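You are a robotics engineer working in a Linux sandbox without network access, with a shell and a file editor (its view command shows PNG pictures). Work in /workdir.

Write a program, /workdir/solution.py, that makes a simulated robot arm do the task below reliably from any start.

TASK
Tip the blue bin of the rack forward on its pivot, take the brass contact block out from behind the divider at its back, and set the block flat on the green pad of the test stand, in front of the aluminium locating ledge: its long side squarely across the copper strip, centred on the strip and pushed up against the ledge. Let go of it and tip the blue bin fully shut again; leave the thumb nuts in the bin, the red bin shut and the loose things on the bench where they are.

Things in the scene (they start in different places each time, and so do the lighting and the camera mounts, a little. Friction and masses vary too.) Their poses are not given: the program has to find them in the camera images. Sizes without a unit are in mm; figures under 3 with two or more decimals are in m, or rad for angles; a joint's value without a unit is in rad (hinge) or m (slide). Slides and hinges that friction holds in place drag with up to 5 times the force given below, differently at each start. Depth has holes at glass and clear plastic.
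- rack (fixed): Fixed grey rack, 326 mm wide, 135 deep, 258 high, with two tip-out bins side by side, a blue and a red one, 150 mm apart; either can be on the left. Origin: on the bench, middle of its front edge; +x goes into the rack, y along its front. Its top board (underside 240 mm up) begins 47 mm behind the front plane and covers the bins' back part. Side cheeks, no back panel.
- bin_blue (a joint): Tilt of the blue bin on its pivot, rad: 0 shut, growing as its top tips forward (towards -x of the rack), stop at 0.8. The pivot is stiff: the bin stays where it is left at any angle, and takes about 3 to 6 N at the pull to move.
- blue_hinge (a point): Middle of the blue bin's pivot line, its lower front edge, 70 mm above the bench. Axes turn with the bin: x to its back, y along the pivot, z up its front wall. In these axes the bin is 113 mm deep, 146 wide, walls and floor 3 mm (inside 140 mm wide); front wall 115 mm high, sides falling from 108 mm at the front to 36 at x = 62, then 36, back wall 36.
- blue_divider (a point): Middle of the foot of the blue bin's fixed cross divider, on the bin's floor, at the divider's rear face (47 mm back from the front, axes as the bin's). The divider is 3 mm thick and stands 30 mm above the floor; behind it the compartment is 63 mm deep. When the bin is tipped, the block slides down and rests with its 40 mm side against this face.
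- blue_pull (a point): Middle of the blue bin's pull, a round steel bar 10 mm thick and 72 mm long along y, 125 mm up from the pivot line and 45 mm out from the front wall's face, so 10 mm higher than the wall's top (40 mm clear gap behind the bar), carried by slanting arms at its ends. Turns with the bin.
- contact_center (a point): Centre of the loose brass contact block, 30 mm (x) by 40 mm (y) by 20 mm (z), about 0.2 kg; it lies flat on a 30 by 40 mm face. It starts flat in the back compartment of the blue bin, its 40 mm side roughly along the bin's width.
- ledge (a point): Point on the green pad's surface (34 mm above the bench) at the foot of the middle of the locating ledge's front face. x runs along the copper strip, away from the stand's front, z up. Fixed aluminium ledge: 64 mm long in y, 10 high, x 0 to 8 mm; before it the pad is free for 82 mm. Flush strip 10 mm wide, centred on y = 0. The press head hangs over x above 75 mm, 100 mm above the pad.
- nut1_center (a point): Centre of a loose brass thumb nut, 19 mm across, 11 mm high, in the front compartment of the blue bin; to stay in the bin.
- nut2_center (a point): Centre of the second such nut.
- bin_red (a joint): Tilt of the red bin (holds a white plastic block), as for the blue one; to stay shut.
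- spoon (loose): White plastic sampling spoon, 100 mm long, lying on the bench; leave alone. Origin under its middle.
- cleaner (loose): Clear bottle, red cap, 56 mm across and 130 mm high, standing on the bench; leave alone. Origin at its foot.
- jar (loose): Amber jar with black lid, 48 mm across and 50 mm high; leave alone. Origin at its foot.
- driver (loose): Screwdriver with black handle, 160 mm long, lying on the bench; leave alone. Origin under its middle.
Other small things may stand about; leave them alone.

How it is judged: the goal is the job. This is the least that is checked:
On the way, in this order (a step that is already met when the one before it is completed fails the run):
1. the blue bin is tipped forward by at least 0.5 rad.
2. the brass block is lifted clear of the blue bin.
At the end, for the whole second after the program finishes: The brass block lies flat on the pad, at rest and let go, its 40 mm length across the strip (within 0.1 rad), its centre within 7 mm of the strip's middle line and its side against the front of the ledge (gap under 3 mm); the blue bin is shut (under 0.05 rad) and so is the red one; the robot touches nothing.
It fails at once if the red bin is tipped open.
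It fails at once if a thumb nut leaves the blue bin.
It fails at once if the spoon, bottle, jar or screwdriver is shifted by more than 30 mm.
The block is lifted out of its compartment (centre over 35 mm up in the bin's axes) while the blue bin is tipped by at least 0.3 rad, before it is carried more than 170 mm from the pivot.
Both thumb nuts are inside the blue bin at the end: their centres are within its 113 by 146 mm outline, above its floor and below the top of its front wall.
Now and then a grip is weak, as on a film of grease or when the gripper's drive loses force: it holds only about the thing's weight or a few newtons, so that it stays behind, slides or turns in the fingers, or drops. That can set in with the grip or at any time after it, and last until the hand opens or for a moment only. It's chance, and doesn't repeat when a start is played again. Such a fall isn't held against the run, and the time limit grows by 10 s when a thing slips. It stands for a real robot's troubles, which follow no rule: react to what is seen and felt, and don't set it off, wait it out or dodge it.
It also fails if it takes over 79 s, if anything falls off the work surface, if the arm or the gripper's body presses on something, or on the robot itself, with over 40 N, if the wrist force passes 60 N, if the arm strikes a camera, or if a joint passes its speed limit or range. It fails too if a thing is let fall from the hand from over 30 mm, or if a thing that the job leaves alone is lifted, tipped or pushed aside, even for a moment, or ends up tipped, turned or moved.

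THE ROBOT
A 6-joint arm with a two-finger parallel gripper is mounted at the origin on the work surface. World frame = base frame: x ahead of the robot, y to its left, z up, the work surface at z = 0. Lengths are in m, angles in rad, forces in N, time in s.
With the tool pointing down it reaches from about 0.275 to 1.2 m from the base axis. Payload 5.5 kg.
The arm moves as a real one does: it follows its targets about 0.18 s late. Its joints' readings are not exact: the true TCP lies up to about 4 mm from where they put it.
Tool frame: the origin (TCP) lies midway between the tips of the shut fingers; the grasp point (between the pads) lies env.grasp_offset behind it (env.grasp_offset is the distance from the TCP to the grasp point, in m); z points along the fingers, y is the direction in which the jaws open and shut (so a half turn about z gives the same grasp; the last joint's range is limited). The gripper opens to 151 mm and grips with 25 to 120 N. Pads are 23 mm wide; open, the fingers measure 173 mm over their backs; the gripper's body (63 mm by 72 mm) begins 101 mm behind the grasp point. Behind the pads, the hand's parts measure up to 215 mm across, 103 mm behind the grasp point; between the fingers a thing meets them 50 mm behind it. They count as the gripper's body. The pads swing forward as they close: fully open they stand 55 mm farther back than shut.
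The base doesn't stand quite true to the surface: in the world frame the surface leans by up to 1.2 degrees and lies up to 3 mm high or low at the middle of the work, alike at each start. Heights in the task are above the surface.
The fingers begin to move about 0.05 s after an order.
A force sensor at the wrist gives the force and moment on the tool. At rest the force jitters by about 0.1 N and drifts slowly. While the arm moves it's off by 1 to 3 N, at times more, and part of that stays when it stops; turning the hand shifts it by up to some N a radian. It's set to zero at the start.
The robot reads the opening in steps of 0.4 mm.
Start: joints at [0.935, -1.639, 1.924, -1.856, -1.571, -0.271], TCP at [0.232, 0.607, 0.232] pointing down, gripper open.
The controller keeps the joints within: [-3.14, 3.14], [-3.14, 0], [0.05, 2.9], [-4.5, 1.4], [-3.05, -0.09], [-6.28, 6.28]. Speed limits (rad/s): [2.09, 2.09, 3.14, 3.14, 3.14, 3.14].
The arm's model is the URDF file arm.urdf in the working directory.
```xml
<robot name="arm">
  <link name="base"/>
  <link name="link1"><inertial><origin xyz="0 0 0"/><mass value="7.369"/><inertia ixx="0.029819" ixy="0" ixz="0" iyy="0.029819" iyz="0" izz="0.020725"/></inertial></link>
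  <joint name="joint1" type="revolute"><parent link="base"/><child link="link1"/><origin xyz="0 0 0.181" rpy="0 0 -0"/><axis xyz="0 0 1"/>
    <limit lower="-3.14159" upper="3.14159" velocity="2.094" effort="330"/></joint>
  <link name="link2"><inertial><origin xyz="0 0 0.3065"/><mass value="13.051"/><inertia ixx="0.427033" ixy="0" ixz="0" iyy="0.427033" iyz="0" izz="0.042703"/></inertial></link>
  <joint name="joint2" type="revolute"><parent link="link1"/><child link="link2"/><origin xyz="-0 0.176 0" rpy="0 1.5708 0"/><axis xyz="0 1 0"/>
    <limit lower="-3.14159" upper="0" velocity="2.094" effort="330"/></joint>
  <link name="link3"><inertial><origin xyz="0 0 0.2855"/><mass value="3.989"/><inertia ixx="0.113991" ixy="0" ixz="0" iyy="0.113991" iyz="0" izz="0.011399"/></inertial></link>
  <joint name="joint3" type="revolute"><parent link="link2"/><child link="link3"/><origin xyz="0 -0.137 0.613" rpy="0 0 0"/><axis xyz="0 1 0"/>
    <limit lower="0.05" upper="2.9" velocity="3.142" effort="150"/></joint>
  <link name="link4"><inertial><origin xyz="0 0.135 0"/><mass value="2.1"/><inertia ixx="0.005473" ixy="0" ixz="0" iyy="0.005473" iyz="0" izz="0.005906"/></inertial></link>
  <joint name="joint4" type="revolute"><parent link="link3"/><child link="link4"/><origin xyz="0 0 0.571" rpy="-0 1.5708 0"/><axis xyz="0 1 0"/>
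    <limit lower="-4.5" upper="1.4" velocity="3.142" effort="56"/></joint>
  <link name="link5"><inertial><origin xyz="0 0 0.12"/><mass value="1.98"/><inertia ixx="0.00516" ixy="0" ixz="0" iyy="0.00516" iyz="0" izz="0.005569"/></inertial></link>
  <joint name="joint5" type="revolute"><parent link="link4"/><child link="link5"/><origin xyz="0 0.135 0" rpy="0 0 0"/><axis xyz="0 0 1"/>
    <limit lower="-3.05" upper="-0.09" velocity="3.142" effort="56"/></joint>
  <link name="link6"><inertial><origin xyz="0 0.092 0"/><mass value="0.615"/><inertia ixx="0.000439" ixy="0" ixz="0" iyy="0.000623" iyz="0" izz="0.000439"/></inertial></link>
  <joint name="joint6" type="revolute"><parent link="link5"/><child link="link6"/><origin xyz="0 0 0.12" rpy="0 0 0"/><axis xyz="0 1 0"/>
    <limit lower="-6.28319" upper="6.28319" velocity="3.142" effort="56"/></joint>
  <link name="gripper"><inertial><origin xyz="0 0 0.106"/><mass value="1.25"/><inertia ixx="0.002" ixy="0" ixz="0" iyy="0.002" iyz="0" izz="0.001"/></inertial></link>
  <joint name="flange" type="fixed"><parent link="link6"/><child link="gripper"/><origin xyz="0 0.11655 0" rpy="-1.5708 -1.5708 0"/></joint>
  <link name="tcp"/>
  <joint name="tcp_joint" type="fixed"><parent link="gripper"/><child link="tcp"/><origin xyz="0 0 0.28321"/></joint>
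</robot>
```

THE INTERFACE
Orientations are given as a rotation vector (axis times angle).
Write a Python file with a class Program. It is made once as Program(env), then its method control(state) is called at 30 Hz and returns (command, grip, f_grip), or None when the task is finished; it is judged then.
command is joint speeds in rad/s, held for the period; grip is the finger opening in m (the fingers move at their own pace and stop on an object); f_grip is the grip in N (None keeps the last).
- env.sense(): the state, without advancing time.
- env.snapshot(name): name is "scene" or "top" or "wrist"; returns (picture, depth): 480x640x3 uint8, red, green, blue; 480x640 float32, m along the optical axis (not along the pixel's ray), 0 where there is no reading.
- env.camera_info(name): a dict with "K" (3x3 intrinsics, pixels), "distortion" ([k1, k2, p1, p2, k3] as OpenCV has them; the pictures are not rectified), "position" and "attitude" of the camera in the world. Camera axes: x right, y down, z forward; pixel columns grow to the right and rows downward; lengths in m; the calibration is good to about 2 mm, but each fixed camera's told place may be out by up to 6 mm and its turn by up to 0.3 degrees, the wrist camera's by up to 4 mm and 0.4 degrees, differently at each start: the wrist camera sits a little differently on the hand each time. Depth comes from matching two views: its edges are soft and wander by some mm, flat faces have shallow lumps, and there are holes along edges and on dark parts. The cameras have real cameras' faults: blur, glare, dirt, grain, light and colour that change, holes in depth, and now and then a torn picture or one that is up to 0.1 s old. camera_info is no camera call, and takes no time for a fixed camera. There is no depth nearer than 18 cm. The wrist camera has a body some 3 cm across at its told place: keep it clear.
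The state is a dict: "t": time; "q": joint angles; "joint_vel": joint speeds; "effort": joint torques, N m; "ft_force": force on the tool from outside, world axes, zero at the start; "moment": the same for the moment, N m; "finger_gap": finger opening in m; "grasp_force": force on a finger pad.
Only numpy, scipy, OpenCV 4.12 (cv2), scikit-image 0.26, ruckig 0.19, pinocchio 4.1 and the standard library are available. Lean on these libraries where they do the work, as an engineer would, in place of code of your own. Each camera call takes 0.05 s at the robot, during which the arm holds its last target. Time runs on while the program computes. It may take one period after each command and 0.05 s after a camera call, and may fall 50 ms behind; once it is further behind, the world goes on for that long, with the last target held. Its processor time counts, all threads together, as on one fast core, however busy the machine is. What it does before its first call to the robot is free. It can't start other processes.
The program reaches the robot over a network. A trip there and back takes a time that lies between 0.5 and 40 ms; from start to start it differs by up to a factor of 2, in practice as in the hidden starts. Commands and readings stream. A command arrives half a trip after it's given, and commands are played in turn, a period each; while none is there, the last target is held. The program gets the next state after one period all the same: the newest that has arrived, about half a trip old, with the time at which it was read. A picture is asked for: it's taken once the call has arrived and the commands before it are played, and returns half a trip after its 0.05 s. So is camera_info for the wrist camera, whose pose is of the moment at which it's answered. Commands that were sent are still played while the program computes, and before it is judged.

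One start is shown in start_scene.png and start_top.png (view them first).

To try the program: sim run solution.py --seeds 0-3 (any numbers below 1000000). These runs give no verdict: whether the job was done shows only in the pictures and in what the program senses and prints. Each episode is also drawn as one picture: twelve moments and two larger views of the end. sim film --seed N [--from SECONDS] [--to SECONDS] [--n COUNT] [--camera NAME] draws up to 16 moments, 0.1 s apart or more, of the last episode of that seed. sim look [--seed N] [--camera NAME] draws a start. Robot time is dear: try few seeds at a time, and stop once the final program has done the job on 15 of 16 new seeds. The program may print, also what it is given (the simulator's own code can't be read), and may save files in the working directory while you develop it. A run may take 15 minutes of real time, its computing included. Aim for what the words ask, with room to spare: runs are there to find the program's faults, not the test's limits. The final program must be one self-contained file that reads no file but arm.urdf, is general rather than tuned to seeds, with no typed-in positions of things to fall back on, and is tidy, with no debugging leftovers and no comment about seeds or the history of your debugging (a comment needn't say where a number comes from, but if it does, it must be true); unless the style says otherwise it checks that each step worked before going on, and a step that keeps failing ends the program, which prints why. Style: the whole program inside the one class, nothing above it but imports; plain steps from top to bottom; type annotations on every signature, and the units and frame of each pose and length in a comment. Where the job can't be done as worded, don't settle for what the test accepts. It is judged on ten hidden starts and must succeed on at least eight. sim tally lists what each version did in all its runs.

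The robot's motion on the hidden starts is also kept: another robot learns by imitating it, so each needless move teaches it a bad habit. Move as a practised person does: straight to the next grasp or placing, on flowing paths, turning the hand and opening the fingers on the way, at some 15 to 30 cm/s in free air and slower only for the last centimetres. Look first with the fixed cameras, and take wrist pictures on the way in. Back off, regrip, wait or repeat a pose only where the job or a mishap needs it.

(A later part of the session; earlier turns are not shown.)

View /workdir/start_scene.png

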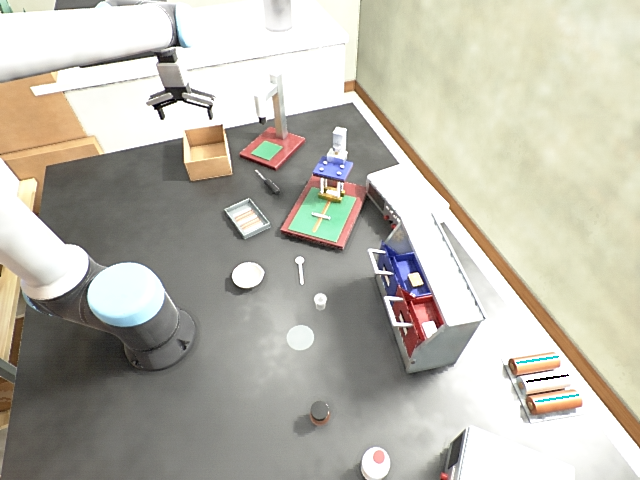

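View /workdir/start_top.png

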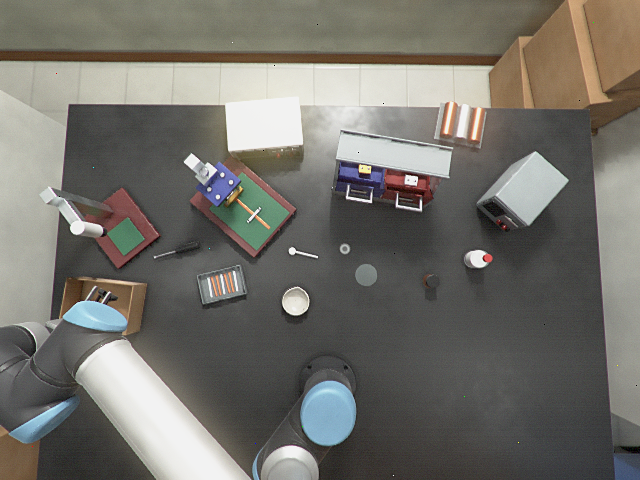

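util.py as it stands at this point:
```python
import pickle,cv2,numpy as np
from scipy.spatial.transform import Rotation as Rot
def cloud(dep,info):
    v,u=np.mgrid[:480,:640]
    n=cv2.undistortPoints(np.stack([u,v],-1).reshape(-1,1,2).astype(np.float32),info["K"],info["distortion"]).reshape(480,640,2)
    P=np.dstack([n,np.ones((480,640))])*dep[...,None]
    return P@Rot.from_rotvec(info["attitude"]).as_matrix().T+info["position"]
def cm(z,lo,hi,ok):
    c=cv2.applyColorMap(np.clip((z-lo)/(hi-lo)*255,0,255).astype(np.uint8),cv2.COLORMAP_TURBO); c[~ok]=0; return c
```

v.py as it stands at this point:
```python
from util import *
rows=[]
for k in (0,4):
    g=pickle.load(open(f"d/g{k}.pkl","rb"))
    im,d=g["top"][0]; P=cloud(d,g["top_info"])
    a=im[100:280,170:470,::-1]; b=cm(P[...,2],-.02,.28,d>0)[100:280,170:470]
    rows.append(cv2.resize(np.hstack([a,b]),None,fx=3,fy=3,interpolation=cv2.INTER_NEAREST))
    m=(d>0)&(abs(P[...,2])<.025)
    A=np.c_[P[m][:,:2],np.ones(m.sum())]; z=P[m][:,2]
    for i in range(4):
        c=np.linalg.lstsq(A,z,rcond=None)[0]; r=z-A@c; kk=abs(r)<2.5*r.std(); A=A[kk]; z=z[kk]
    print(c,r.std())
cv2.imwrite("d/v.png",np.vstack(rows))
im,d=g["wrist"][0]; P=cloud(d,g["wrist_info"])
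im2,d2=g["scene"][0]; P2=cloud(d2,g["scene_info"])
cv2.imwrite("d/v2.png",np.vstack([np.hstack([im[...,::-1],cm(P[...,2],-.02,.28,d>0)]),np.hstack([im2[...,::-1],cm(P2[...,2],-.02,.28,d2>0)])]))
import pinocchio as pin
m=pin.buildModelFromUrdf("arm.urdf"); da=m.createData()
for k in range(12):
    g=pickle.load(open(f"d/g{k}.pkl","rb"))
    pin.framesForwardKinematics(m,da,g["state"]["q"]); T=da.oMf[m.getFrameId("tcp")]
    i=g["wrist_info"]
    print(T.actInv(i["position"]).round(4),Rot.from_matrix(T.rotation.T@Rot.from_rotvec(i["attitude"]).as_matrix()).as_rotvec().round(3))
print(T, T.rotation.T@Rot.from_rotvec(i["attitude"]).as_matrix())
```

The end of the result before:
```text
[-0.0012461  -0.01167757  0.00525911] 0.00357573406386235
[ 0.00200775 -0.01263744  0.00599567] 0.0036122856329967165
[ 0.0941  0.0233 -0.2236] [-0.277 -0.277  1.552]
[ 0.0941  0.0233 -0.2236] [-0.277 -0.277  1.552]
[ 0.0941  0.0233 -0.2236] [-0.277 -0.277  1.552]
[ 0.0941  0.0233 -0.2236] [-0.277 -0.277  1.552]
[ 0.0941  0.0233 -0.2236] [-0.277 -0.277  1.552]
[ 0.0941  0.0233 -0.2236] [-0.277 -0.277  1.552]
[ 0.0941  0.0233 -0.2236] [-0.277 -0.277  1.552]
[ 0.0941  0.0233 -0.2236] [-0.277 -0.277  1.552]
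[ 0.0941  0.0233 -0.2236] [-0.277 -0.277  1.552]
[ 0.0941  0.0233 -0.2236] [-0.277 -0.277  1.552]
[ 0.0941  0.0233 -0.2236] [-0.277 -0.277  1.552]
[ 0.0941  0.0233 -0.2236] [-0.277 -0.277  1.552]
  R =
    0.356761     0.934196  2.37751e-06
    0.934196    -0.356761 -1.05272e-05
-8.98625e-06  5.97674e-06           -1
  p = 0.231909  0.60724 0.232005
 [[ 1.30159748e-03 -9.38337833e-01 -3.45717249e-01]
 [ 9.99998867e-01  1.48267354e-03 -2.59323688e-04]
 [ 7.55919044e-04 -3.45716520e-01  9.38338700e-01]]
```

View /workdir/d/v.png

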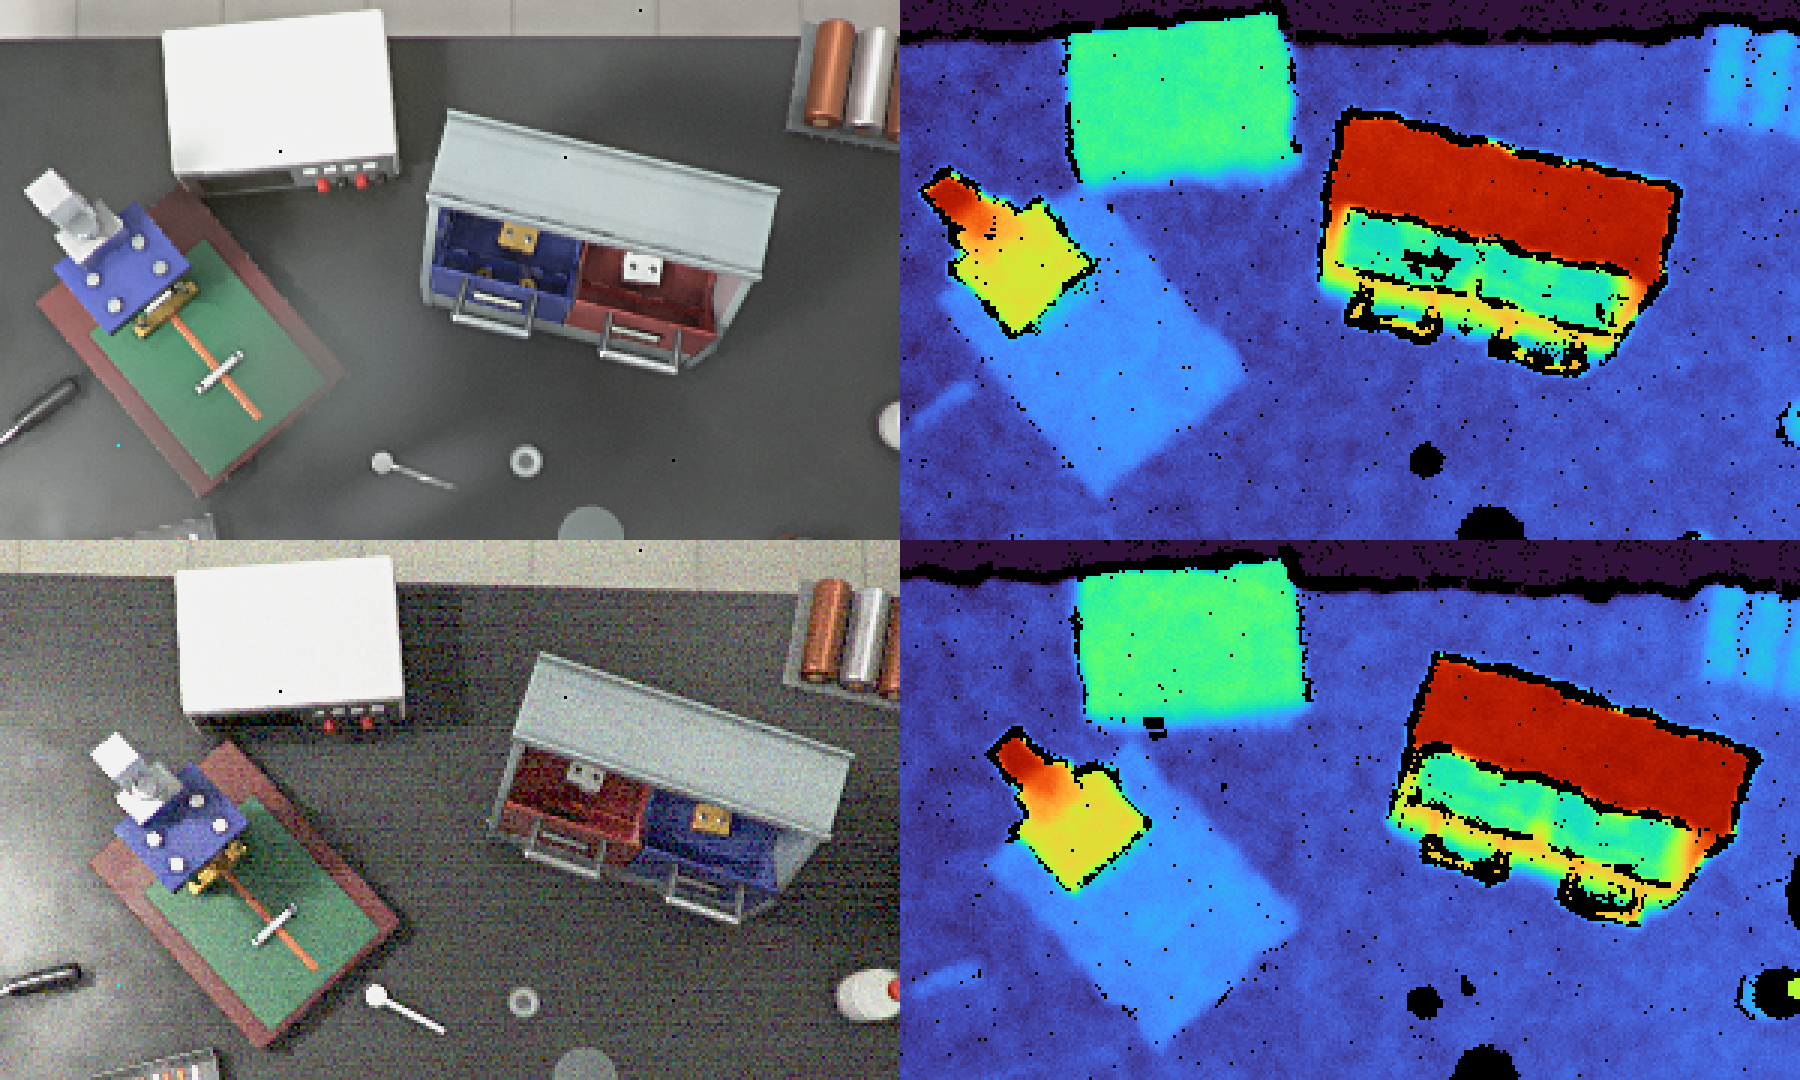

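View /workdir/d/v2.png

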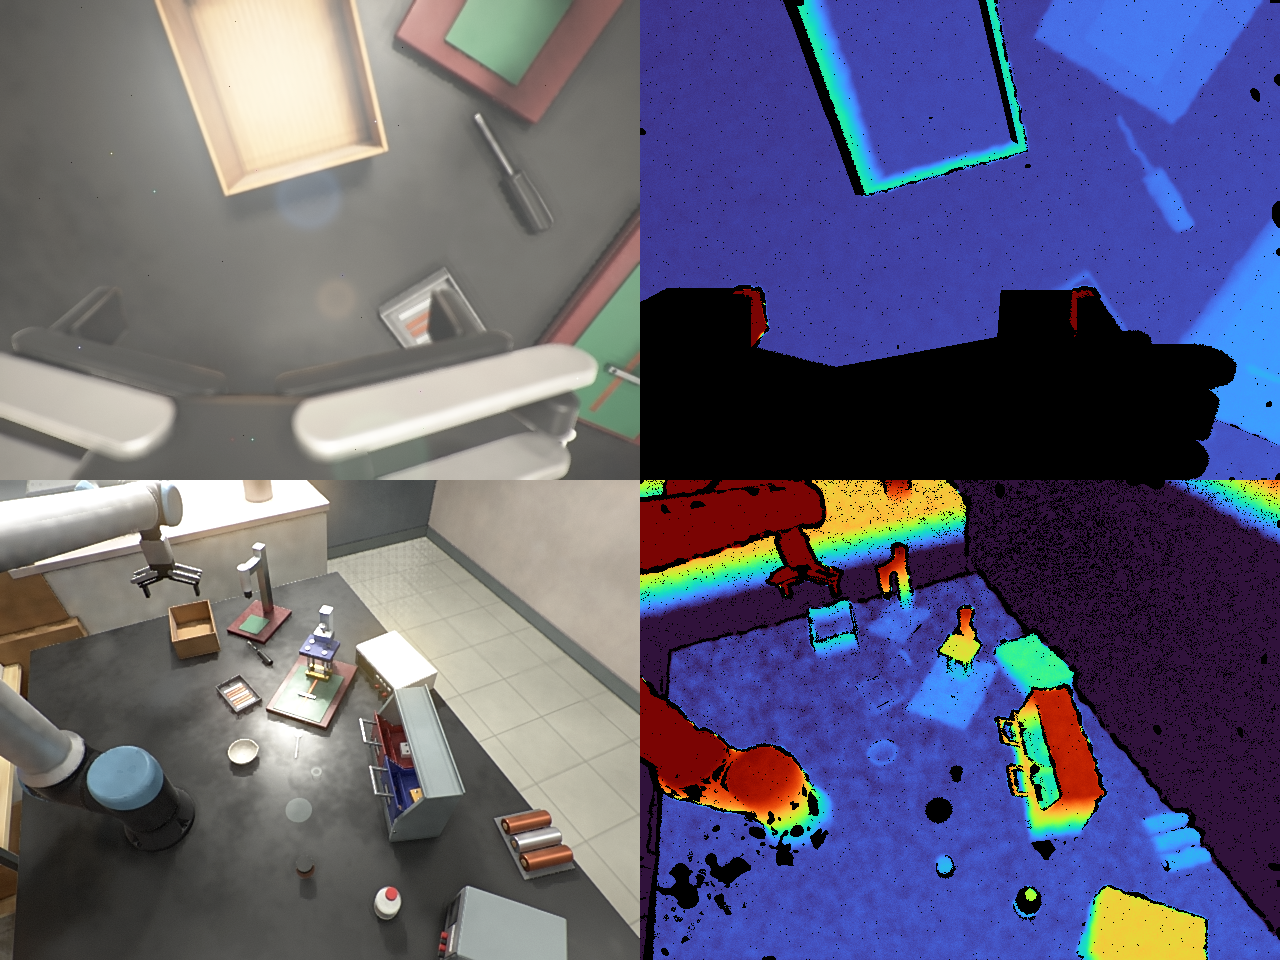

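```bash
cd /workdir; cat > c.py <<'E'
from util import *
from scipy import ndimage as ndi
ims=[];ims2=[]
for k in range(12):
    g=pickle.load(open(f"d/g{k}.pkl","rb"))
    im,d=g["top"][0]; P=cloud(d,g["top_info"])
    m=(d>0)&(abs(P[...,2])<.025)
    A=np.c_[P[m][:,:2],np.ones(m.sum())]; z=P[m][:,2]
    for i in range(4):
        c=np.linalg.lstsq(A,z,rcond=None)[0]; r=z-A@c; kk=abs(r)<2.5*r.std(); A=A[kk]; z=z[kk]
    H=P[...,2]-P[...,:2]@c[:2]-c[2]
    out=[k,c.round(4)]
    for lo,hi,mn in ((.228,.275,1500),(.018,.045,1500),(.165,.2,450)):
        M=cv2.morphologyEx(((d>0)&(H>lo)&(H<hi)).astype(np.uint8),cv2.MORPH_OPEN,np.ones((3,3)))
        lab,n=ndi.label(M)
        for i in range(1,n+1):
            s=lab==i
            if s.sum()<mn: continue
            (cx,cy),(w,h),a=cv2.minAreaRect((P[s][:,:2]*1000).astype(np.float32))
            if cx<.35e3 or cy<-300 or cy>500: continue
            out.append((lo,int(s.sum()),round(cx),round(cy),round(w),round(h),round(a),round(float(np.median(H[s]))*1000)))
    print(*out)
E
python3 c.py
cat > ik.py <<'E'
import numpy as np, pinocchio as pin
from scipy.spatial.transform import Rotation as Rot
m=pin.buildModelFromUrdf("arm.urdf"); da=m.createData(); F=m.getFrameId("tcp")
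def ik(T,q):
    for i in range(200):
        pin.framesForwardKinematics(m,da,q); e=pin.log6(da.oMf[F].actInv(T)).vector
        if np.linalg.norm(e)<1e-6: return q
        J=pin.computeFrameJacobian(m,da,q,F); dq=np.linalg.solve(J.T@J+1e-5*np.eye(6),J.T@e); q=q+dq*min(1,.2/abs(dq).max())
def seg(a,b,c,d):
    t=np.linspace(0,1,30)[:,None]; A=a+(b-a)*t; B=c+(d-c)*t
    return np.linalg.norm(A[:,None]-B[None],axis=2).min()
def clear(q):
    pin.framesForwardKinematics(m,da,q); o=da.oMi
    up=(o[2].translation,o[2].act(np.array([0,0,.613]))); base=(np.zeros(3),np.array([0,0,.2])); sh=(o[1].translation,o[2].translation)
    w=[(o[4].translation,o[5].translation),(o[5].translation,o[6].translation),(o[6].translation,o[6].act(np.array([0,.2,0])))]
    return round(min(seg(*a,*b) for a in (up,base,sh) for b in w),3)
if __name__=="__main__":
  for px,py,yaw in ((.58,0.0,-.15),(.58,-.17,-.15),(.62,0,-.15)):
    for name,th,ph,bx,bz in (("grasp",.8,.8,62,6),("hover",.8,.8,62,130),("grasp",.7,.7,62,6),("hover",.7,.7,62,130),("hover",.7,.5,62,130),("grasp",.6,.6,62,6),("hover",.6,.6,62,130),("hook",.75,.4,-28,110),("hook",.75,.55,-28,110),("push",.75,.4,-62,110),("push",.75,.3,-62,160)):
        Rz=Rot.from_euler("z",yaw).as_matrix()
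        p=np.array([px,py,.07])+Rz@Rot.from_euler("y",-th).apply([bx/1e3,0,bz/1e3])
        R=Rz@Rot.from_euler("y",-ph).as_matrix()@np.diag([1,-1,-1.])
        q=ik(pin.SE3(R,p),np.array([-.3,-1.639,1.924,-1.856,-1.571,-.271]))
        print(px,py,name,th,ph,None if q is None else (q.round(2),clear(q)))
E
python3 ik.py
```

```text
0 [-0.0012 -0.0117  0.0053] (0.228, 3199, 699, -113, 326, 102, 75, 249) (0.018, 4274, 611, 319, 306, 251, 38, 33)
1 [-0.0028 -0.0081 -0.0002] (0.228, 3007, 707, -85, 326, 98, 84, 250) (0.018, 3875, 626, 311, 304, 226, 42, 33)
2 [-0.0029 -0.0133  0.0011] (0.228, 3017, 725, -166, 327, 99, 73, 250) (0.018, 3941, 579, 300, 305, 226, 50, 33)
3 [-0.0012 -0.0162  0.0064] (0.228, 3159, 689, -192, 327, 98, 79, 249) (0.018, 3903, 616, 284, 305, 226, 44, 32)
4 [ 0.002  -0.0126  0.006 ] (0.228, 2992, 702, -190, 328, 99, 73, 250) (0.018, 4020, 583, 272, 302, 226, 44, 32)
5 [-0.001  -0.0127  0.0046] (0.228, 3140, 722, -123, 324, 98, 75, 249) (0.018, 4136, 573, 321, 307, 228, 40, 32)
6 [-0.001  -0.0129  0.0024] (0.228, 3130, 702, -97, 327, 98, 82, 250) (0.018, 4101, 609, 298, 302, 255, 32, 32)
7 [-0.0002 -0.0173  0.003 ] (0.228, 3193, 711, -182, 328, 97, 76, 250) (0.018, 4085, 594, 307, 309, 227, 37, 33)
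8 [ 0.003  -0.014   0.0045] (0.228, 3187, 714, -115, 326, 97, 74, 249) (0.018, 4036, 600, 298, 311, 222, 30, 32)
9 [ 0.0002 -0.0135 -0.0045] (0.228, 2893, 735, -179, 325, 98, 81, 251) (0.018, 3878, 584, 290, 305, 229, 39, 33)
10 [-0.0018 -0.0098  0.0029] (0.228, 3103, 730, -203, 325, 102, 75, 250) (0.018, 4015, 612, 265, 304, 227, 48, 32)
11 [-0.0042 -0.0139  0.0067] (0.228, 3004, 683, -169, 326, 96, 73, 249) (0.018, 3885, 576, 296, 312, 237, 31, 33)
0.58 0.0 grasp 0.8 0.8 (array([-0.43, -1.77,  2.74, -3.31, -1.37, -0.2 ]), np.float64(0.226))
0.58 0.0 hover 0.8 0.8 (array([-0.56, -2.36,  2.74, -2.71, -1.28, -0.29]), np.float64(0.223))
0.58 0.0 grasp 0.7 0.7 (array([-0.4 , -1.8 ,  2.66, -3.12, -1.41, -0.2 ]), np.float64(0.264))
0.58 0.0 hover 0.7 0.7 (array([-0.49, -2.25,  2.64, -2.63, -1.36, -0.26]), np.float64(0.274))
0.58 0.0 hover 0.7 0.5 (array([-0.41, -2.15,  2.49, -2.4 , -1.45, -0.23]), np.float64(0.348))
0.58 0.0 grasp 0.6 0.6 (array([-0.38, -1.8 ,  2.58, -2.95, -1.44, -0.19]), np.float64(0.302))
0.58 0.0 hover 0.6 0.6 (array([-0.43, -2.16,  2.55, -2.54, -1.41, -0.24]), np.float64(0.321))
0.58 0.0 hook 0.75 0.4 (array([-0.44, -2.18,  2.59, -2.37, -1.46, -0.26]), np.float64(0.298))
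0.58 0.0 hook 0.75 0.55 (array([-0.5 , -2.29,  2.7 , -2.51, -1.39, -0.3 ]), np.float64(0.242))
0.58 0.0 push 0.75 0.4 (array([-0.46, -2.23,  2.65, -2.37, -1.45, -0.29]), np.float64(0.268))
0.58 0.0 push 0.75 0.3 (array([-0.46, -2.3 ,  2.56, -2.12, -1.48, -0.3 ]), np.float64(0.316))
0.58 -0.17 grasp 0.8 0.8 (array([-0.88, -1.77,  2.7 , -3.15, -1.07, -0.56]), np.float64(0.244))
0.58 -0.17 hover 0.8 0.8 (array([-1.14, -2.35,  2.69, -2.43, -0.93, -0.81]), np.float64(0.247))
0.58 -0.17 grasp 0.7 0.7 (array([-0.82, -1.78,  2.62, -3.  , -1.16, -0.54]), np.float64(0.283))
0.58 -0.17 hover 0.7 0.7 (array([-0.99, -2.22,  2.6 , -2.46, -1.07, -0.71]), np.float64(0.293))
0.58 -0.17 hover 0.7 0.5 (array([-0.84, -2.1 ,  2.45, -2.32, -1.26, -0.63]), np.float64(0.364))
0.58 -0.17 grasp 0.6 0.6 (array([-0.76, -1.77,  2.55, -2.86, -1.24, -0.52]), np.float64(0.321))
0.58 -0.17 hover 0.6 0.6 (array([-0.88, -2.12,  2.51, -2.43, -1.18, -0.64]), np.float64(0.338))
0.58 -0.17 hook 0.75 0.4 (array([-0.89, -2.12,  2.55, -2.31, -1.31, -0.7 ]), np.float64(0.316))
0.58 -0.17 hook 0.75 0.55 (array([-1.03, -2.24,  2.66, -2.36, -1.16, -0.8 ]), np.float64(0.263))
0.58 -0.17 push 0.75 0.4 (array([-0.95, -2.17,  2.61, -2.3 , -1.29, -0.76]), np.float64(0.287))
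0.58 -0.17 push 0.75 0.3 (array([-0.94, -2.23,  2.52, -2.08, -1.36, -0.77]), np.float64(0.331))
0.62 0 grasp 0.8 0.8 (array([-0.38, -1.67,  2.67, -3.35, -1.41, -0.16]), np.float64(0.261))
0.62 0 hover 0.8 0.8 (array([-0.47, -2.17,  2.7 , -2.87, -1.35, -0.22]), np.float64(0.245))
0.62 0 grasp 0.7 0.7 (array([-0.36, -1.7 ,  2.59, -3.15, -1.44, -0.16]), np.float64(0.297))
0.62 0 hover 0.7 0.7 (array([-0.42, -2.11,  2.6 , -2.74, -1.4 , -0.21]), np.float64(0.296))
0.62 0 hover 0.7 0.5 (array([-0.37, -2.04,  2.44, -2.47, -1.47, -0.19]), np.float64(0.368))
0.62 0 grasp 0.6 0.6 (array([-0.34, -1.7 ,  2.52, -2.98, -1.46, -0.16]), np.float64(0.333))
0.62 0 hover 0.6 0.6 (array([-0.38, -2.04,  2.5 , -2.61, -1.44, -0.19]), np.float64(0.343))
0.62 0 hook 0.75 0.4 (array([-0.38, -2.05,  2.54, -2.45, -1.48, -0.22]), np.float64(0.321))
0.62 0 hook 0.75 0.55 (array([-0.43, -2.13,  2.66, -2.64, -1.43, -0.24]), np.float64(0.264))
0.62 0 push 0.75 0.4 (array([-0.4 , -2.09,  2.61, -2.48, -1.47, -0.23]), np.float64(0.291))
0.62 0 push 0.75 0.3 (array([-0.4 , -2.17,  2.52, -2.21, -1.5 , -0.24]), np.float64(0.334))
```

```bash
cd /workdir; cat > ex.py <<'E'
import glob, pickle
import cv2, numpy as np, pinocchio as pin
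from scipy import ndimage
from scipy.spatial.transform import Rotation
class Program:
    DT=1/30
    def __init__(s, env):
        s.env=env; s.model=pin.buildModelFromUrdf("arm.urdf"); s.data=s.model.createData(); s.tcp=s.model.getFrameId("tcp")
        s.state=env.sense(); s.q=s.state["q"].copy(); s.gap=.151; s.force=40.; s.rays={}
        s.log=[]; s.shots=[]; s.steps=s.job()
    def control(s,st):
        s.state=st; s.log.append(dict(st,qc=s.q.copy()))
        v=next(s.steps,None)
        if v is None:
            k=len(glob.glob("d/e*.pkl")); pickle.dump(dict(log=s.log,shots=s.shots,rack=s.rack.homogeneous,hinge=s.hinge.homogeneous,ledge=s.ledge.homogeneous),open(f"d/e{k}.pkl","wb")); print("saved",k); return None
        return v,s.gap,s.force
    def fk(s,q):
        pin.framesForwardKinematics(s.model,s.data,q); return s.data.oMf[s.tcp].copy()
    def pose(s,x=0.,y=0.,z=0.,tilt=0.,yaw=0.):
        return pin.SE3(Rotation.from_euler("ZY",[yaw,-tilt]).as_matrix(),np.array([x,y,z],float))
    def tool(s,x,y,z,tilt=0.):
        return s.pose(x,y,z,tilt)*pin.SE3(np.diag([1.,-1,-1]),np.zeros(3))
    def look(s,name):
        im,d=s.env.snapshot(name); info=s.env.camera_info(name)
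        s.shots.append(dict(name=name,im=im,d=d,info=info,state=s.state,qc=s.q.copy()))
        if name not in s.rays:
            v,u=np.mgrid[:480,:640]
            n=cv2.undistortPoints(np.stack([u,v],-1).reshape(-1,1,2).astype(np.float32),info["K"],info["distortion"]).reshape(480,640,2)
            s.rays[name]=np.dstack([n,np.ones((480,640),np.float32)])
        return im,d,(s.rays[name]*d[...,None])@Rotation.from_rotvec(info["attitude"]).as_matrix().T+info["position"]
    def move(s,way):
        T0=s.fk(s.q); pts=[np.r_[T0.translation,0,0,0]]; t=[0.]
        for T,v in way:
            p=np.r_[T.translation,pin.log3(T0.rotation.T@T.rotation)]; d=p-pts[-1]
            t.append(t[-1]+max(np.linalg.norm(d[:3])/v,np.linalg.norm(d[3:])/.9,1e-3)); pts.append(p)
        w=np.hanning(15); w/=w.sum()
        tt=np.arange(-14*s.DT,t[-1]+15*s.DT,s.DT)
        path=np.stack([np.convolve(np.interp(tt,t,c),w,"valid") for c in np.array(pts).T],1)
        for p in path[1:]:
            T=pin.SE3(T0.rotation@pin.exp3(p[3:]),p[:3]); q=s.q.copy()
            for i in range(2):
                e=pin.log6(s.fk(q).actInv(T)).vector
                q+=np.linalg.solve(pin.computeFrameJacobian(s.model,s.data,q,s.tcp),e)
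            v=(q-s.q)/s.DT; s.q=q; yield v
    def wait(s,t):
        for i in range(int(t*30)): yield np.zeros(6)
    def job(s):
        im,d,P=s.look("top")
        m=(d>0)&(abs(P[...,2])<.025)
        A=np.c_[P[m][::7,:2],np.ones(len(P[m][::7]))]; z=P[m][::7,2]
        for i in range(4):
            c=np.linalg.lstsq(A,z,rcond=None)[0]; r=z-A@c; kk=abs(r)<2.5*r.std(); A=A[kk]; z=z[kk]
        n=np.r_[-c[:2],1]; bench=pin.SE3(pin.exp3(np.cross([0,0,1.],n)),np.array([0,0,c[2]]))
        B=(P-bench.translation)@bench.rotation; H=B[...,2]
        def find(lo,hi,size):
            M=cv2.morphologyEx(((d>0)&(H>lo)&(H<hi)).astype(np.uint8),cv2.MORPH_OPEN,np.ones((3,3)))
            lab,n=ndimage.label(M); best=None
            for i in np.flatnonzero(np.bincount(lab.ravel())>1000)[1:]:
                cc,(w,h),a=cv2.minAreaRect(B[lab==i][:,:2].astype(np.float32)); a=np.radians(a)
                if w<h: w,h,a=h,w,a+np.pi/2
                e=abs(w-size[0])+abs(h-size[1])
                if best is None or e<best[0]: best=(e,np.array(cc),a)
            return best[1:]
        cc,a=find(.228,.275,(.326,.098)); a+=np.pi/2
        if cc@[np.cos(a),np.sin(a)]<0: a+=np.pi
        s.rack=bench*s.pose(*cc,yaw=a)*s.pose(-.091)
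        Q=(P-s.rack.translation)@s.rack.rotation
        sc=[]
        for y in (-.075,.075):
            m=(d>0)&(abs(Q[...,1]-y)<.06)&(abs(Q[...,0]-.03)<.05)&(Q[...,2]>.06)&(Q[...,2]<.2)
            sc.append(np.median(im[m][:,2].astype(float)-im[m][:,0]))
        s.hinge=s.rack*s.pose(0,(-.075,.075)[int(np.argmax(sc))],.07)
        cc,a=find(.018,.045,(.305,.226))
        if cc@[np.cos(a),np.sin(a)]<0: a+=np.pi
        s.ledge=bench*s.pose(*cc,.034,yaw=a)*s.pose(-.055)
        s.look("scene")
        s.gap=0.
        yield from s.move([(s.ledge*s.tool(-.06,0.05,.2),.25),(s.ledge*s.tool(-.02,0,.05),.2)])
        yield from s.wait(.5); s.look("wrist")
        s.gap=.056
        yield from s.wait(1); s.look("wrist"); s.look("scene")
        s.gap=0
        yield from s.move([(s.ledge*s.tool(-.06,-.05,.22),.25),(s.hinge*s.tool(-.05,0,.19,.35),.25)])
        yield from s.wait(.5); s.look("wrist"); s.look("scene"); s.look("top")
        s.gap=.056
        yield from s.wait(1); s.look("wrist"); s.look("scene")
E
sim run ex.py --seeds 0-1
```

```text
seed 0: ran (10.18 s, 0.1 s of it while the program computed)
  peaks (forces smoothed over 0.04 s; joint_speed as a share of its limit): {'wrist_N': 1.52, 'joint_speed': 0.21}
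  printed:
    saved 0
seed 1: ran (10.52 s, 0.08 s of it while the program computed)
  peaks (forces smoothed over 0.04 s; joint_speed as a share of its limit): {'wrist_N': 1.75, 'joint_speed': 0.27}
  printed:
    saved 1
seed 0 drawn, picture: /workdir/pics/film_14_0.png
seed 1 drawn, picture: /workdir/pics/film_14_1.png
2 run
```

```bash
cd /workdir; cat > v.py <<'E'
from util import *
import sys
e=pickle.load(open(f"d/e0.pkl","rb"))
W=[s for s in e["shots"] if s["name"]=="wrist"]
rows=[]
for s,(lo,hi) in zip(W,((.02,.12),(.02,.12),(0,.28),(0,.28))):
    P=cloud(s["d"],s["info"]); rows.append(np.hstack([s["im"][...,::-1],cm(P[...,2],lo,hi,s["d"]>0)]))
cv2.imwrite("d/v.png",np.vstack(rows[:2]));cv2.imwrite("d/v2.png",np.vstack(rows[2:]))
S=[s for s in e["shots"] if s["name"]=="scene"]
cv2.imwrite("d/v3.png",np.hstack([cv2.resize(s["im"][60:360,220:480,::-1],None,fx=2.4,fy=2.4,interpolation=cv2.INTER_CUBIC) for s in S[1:]]))
for l in e["log"][::6]: print(round(l["t"],2),((l["q"]-l["qc"])*1e3).round(1),l["ft_force"].round(1),round(l["finger_gap"],4),round(l["grasp_force"],1))
E
python3 v.py
```

View /workdir/d/v.png

View /workdir/d/v2.png

View /workdir/d/v3.png

```text
0.0 [0. 0. 0. 0. 0. 0.] [0. 0. 0.] 0.1507 0.0
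0.41 [ 7.1  3.9 -3.5 -0.5  0.1  1. ] [-0.6  0.2  0.1] 0.1343 0.0
0.61 [ 46.   23.5 -20.6  -3.4   0.7   7.8] [-1.5  1.4  0.1] 0.1001 0.0
0.81 [ 67.1  29.7 -24.9  -5.4   1.   13.7] [-1.   0.1 -0.5] 0.0644 0.0
1.01 [ 72.6  26.4 -21.3  -5.8   1.1  17.1] [ 0.7  0.4 -0.6] 0.0324 0.0
1.21 [ 75.1  21.1 -16.3  -5.4   1.1  19.4] [ 1.1  0.8 -0.4] 0.0011 0.0
1.41 [ 76.4  15.  -11.1  -4.4   1.2  20.6] [ 0.5  0.7 -0.6] 0.0 0.0
1.61 [76.4  8.4 -5.8 -2.9  1.2 20.6] [0.8 1.  0.6] 0.0 0.0
1.81 [75.2  1.6 -0.6 -1.2  1.3 19.4] [ 0.6  0.3 -0.7] -0.0 0.0
2.01 [69.7 -6.5  2.6  3.9  1.2 16.8] [ 1.6 -0.9  0.2] 0.0 0.0
2.21 [ 37.1 -23.1 -14.5  37.1   0.5  13. ] [ 0.4 -1.5  1.2] 0.0 0.0
2.41 [ 14.9 -35.6 -25.6  60.7   0.1  11.2] [ 1.9 -0.9  0.1] 0.0 0.0
2.61 [ 10.9 -41.5 -23.9  65.3   0.   10.5] [ 1.2 -0.8 -0.3] 0.0 0.0
2.81 [  9.7 -44.3 -19.4  63.7   0.    9.6] [ 1.5 -0.6 -0.4] 0.0 0.0
3.01 [  4.6 -23.2  -8.3  32.1   0.    4.7] [ 0.9 -1.4 -0.9] 0.0 0.0
3.21 [ 0.7 -3.7 -1.2  5.6 -0.   0.8] [ 1.3 -0.8 -0.6] 0.0 0.0
3.41 [ 0.1 -0.4 -0.2  0.7 -0.   0.1] [ 1.  -0.7 -0.1] 0.0 0.0
3.61 [ 0.  -0.  -0.   0.1 -0.   0. ] [ 1.  -0.4 -0.1] 0.0 0.0
3.87 [ 0.  0. -0.  0. -0.  0.] [ 1.1 -0.5 -0. ] 0.0171 0.0
4.07 [ 0.  0. -0. -0. -0.  0.] [ 1.1 -0.4  0.4] 0.0491 0.0
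4.27 [ 0.  0. -0.  0.  0.  0.] [ 1.1 -0.4  0. ] 0.0562 0.0
4.47 [-0. -0. -0.  0.  0.  0.] [ 1.  -0.5 -0.1] 0.0562 0.0
4.67 [ 0.  0. -0.  0.  0.  0.] [ 1.1 -0.6 -0.1] 0.0562 0.0
4.97 [ 1.4  3.1  1.8 -4.8  0.   1.4] [ 1.2 -0.5 -0.4] 0.0391 0.0
5.17 [ 14.2  29.7  19.7 -48.4   0.1  14.2] [ 0.9 -1.  -1.9] 0.0071 0.0
5.38 [ 23.1  41.8  35.6 -76.4   0.1  23. ] [ 1.2 -0.  -0.6] 0.0 0.0
5.58 [ 24.8  37.   42.7 -79.4   0.1  24.8] [ 0.8 -0.5  0.4] 0.0 0.0
5.78 [ 33.1  34.9  27.8 -51.6  -1.2   4.9] [ 1.6 -0.9  0.9] 0.0 0.0
5.97 [ 55.9  44.7 -27.6  25.5  -5.2 -54.2] [ 2.  -0.5  1.8] -0.0 0.0
6.17 [ 63.1  45.  -43.5  52.6  -5.7 -75.5] [ 1.  -1.1  1.6] -0.0 0.0
6.38 [ 62.7  40.2 -42.3  57.5  -4.6 -80.6] [ 2.2 -1.5  0.1] -0.0 0.0
6.58 [ 60.4  33.7 -38.8  59.7  -2.7 -84.4] [ 1.1 -2.2  0.5] -0.0 0.0
6.78 [ 54.9  25.4 -33.7  59.7   0.2 -85.9] [ 1.8 -2.6  0.5] 0.0 0.0
6.97 [ 26.5  10.4 -16.   31.2   1.1 -45.4] [ 2.  -3.4  1.2] 0.0 0.0
7.17 [ 4.4  1.7 -2.6  5.4  0.2 -7.9] [ 1.7 -2.6  1. ] 0.0 0.0
7.38 [ 0.5  0.2 -0.3  0.7  0.  -1. ] [ 2.4 -2.6  0.8] 0.0 0.0
7.58 [ 0.1  0.  -0.   0.1  0.  -0.1] [ 2.2 -2.6  0.8] 0.0 0.0
7.94 [ 0.  0. -0. -0.  0.  0.] [ 2.2 -2.5  0.9] 0.0171 0.0
8.14 [ 0.  0. -0.  0. -0.  0.] [ 2.2 -2.6  1.1] 0.0491 0.0
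8.34 [-0. -0. -0.  0.  0.  0.] [ 2.1 -2.5  1. ] 0.0562 0.0
8.54 [ 0.  0. -0. -0.  0.  0.] [ 2.3 -2.6  0.9] 0.0562 0.0
8.74 [ 0.  0. -0.  0.  0.  0.] [ 2.1 -2.7  0.9] 0.0562 0.0
```

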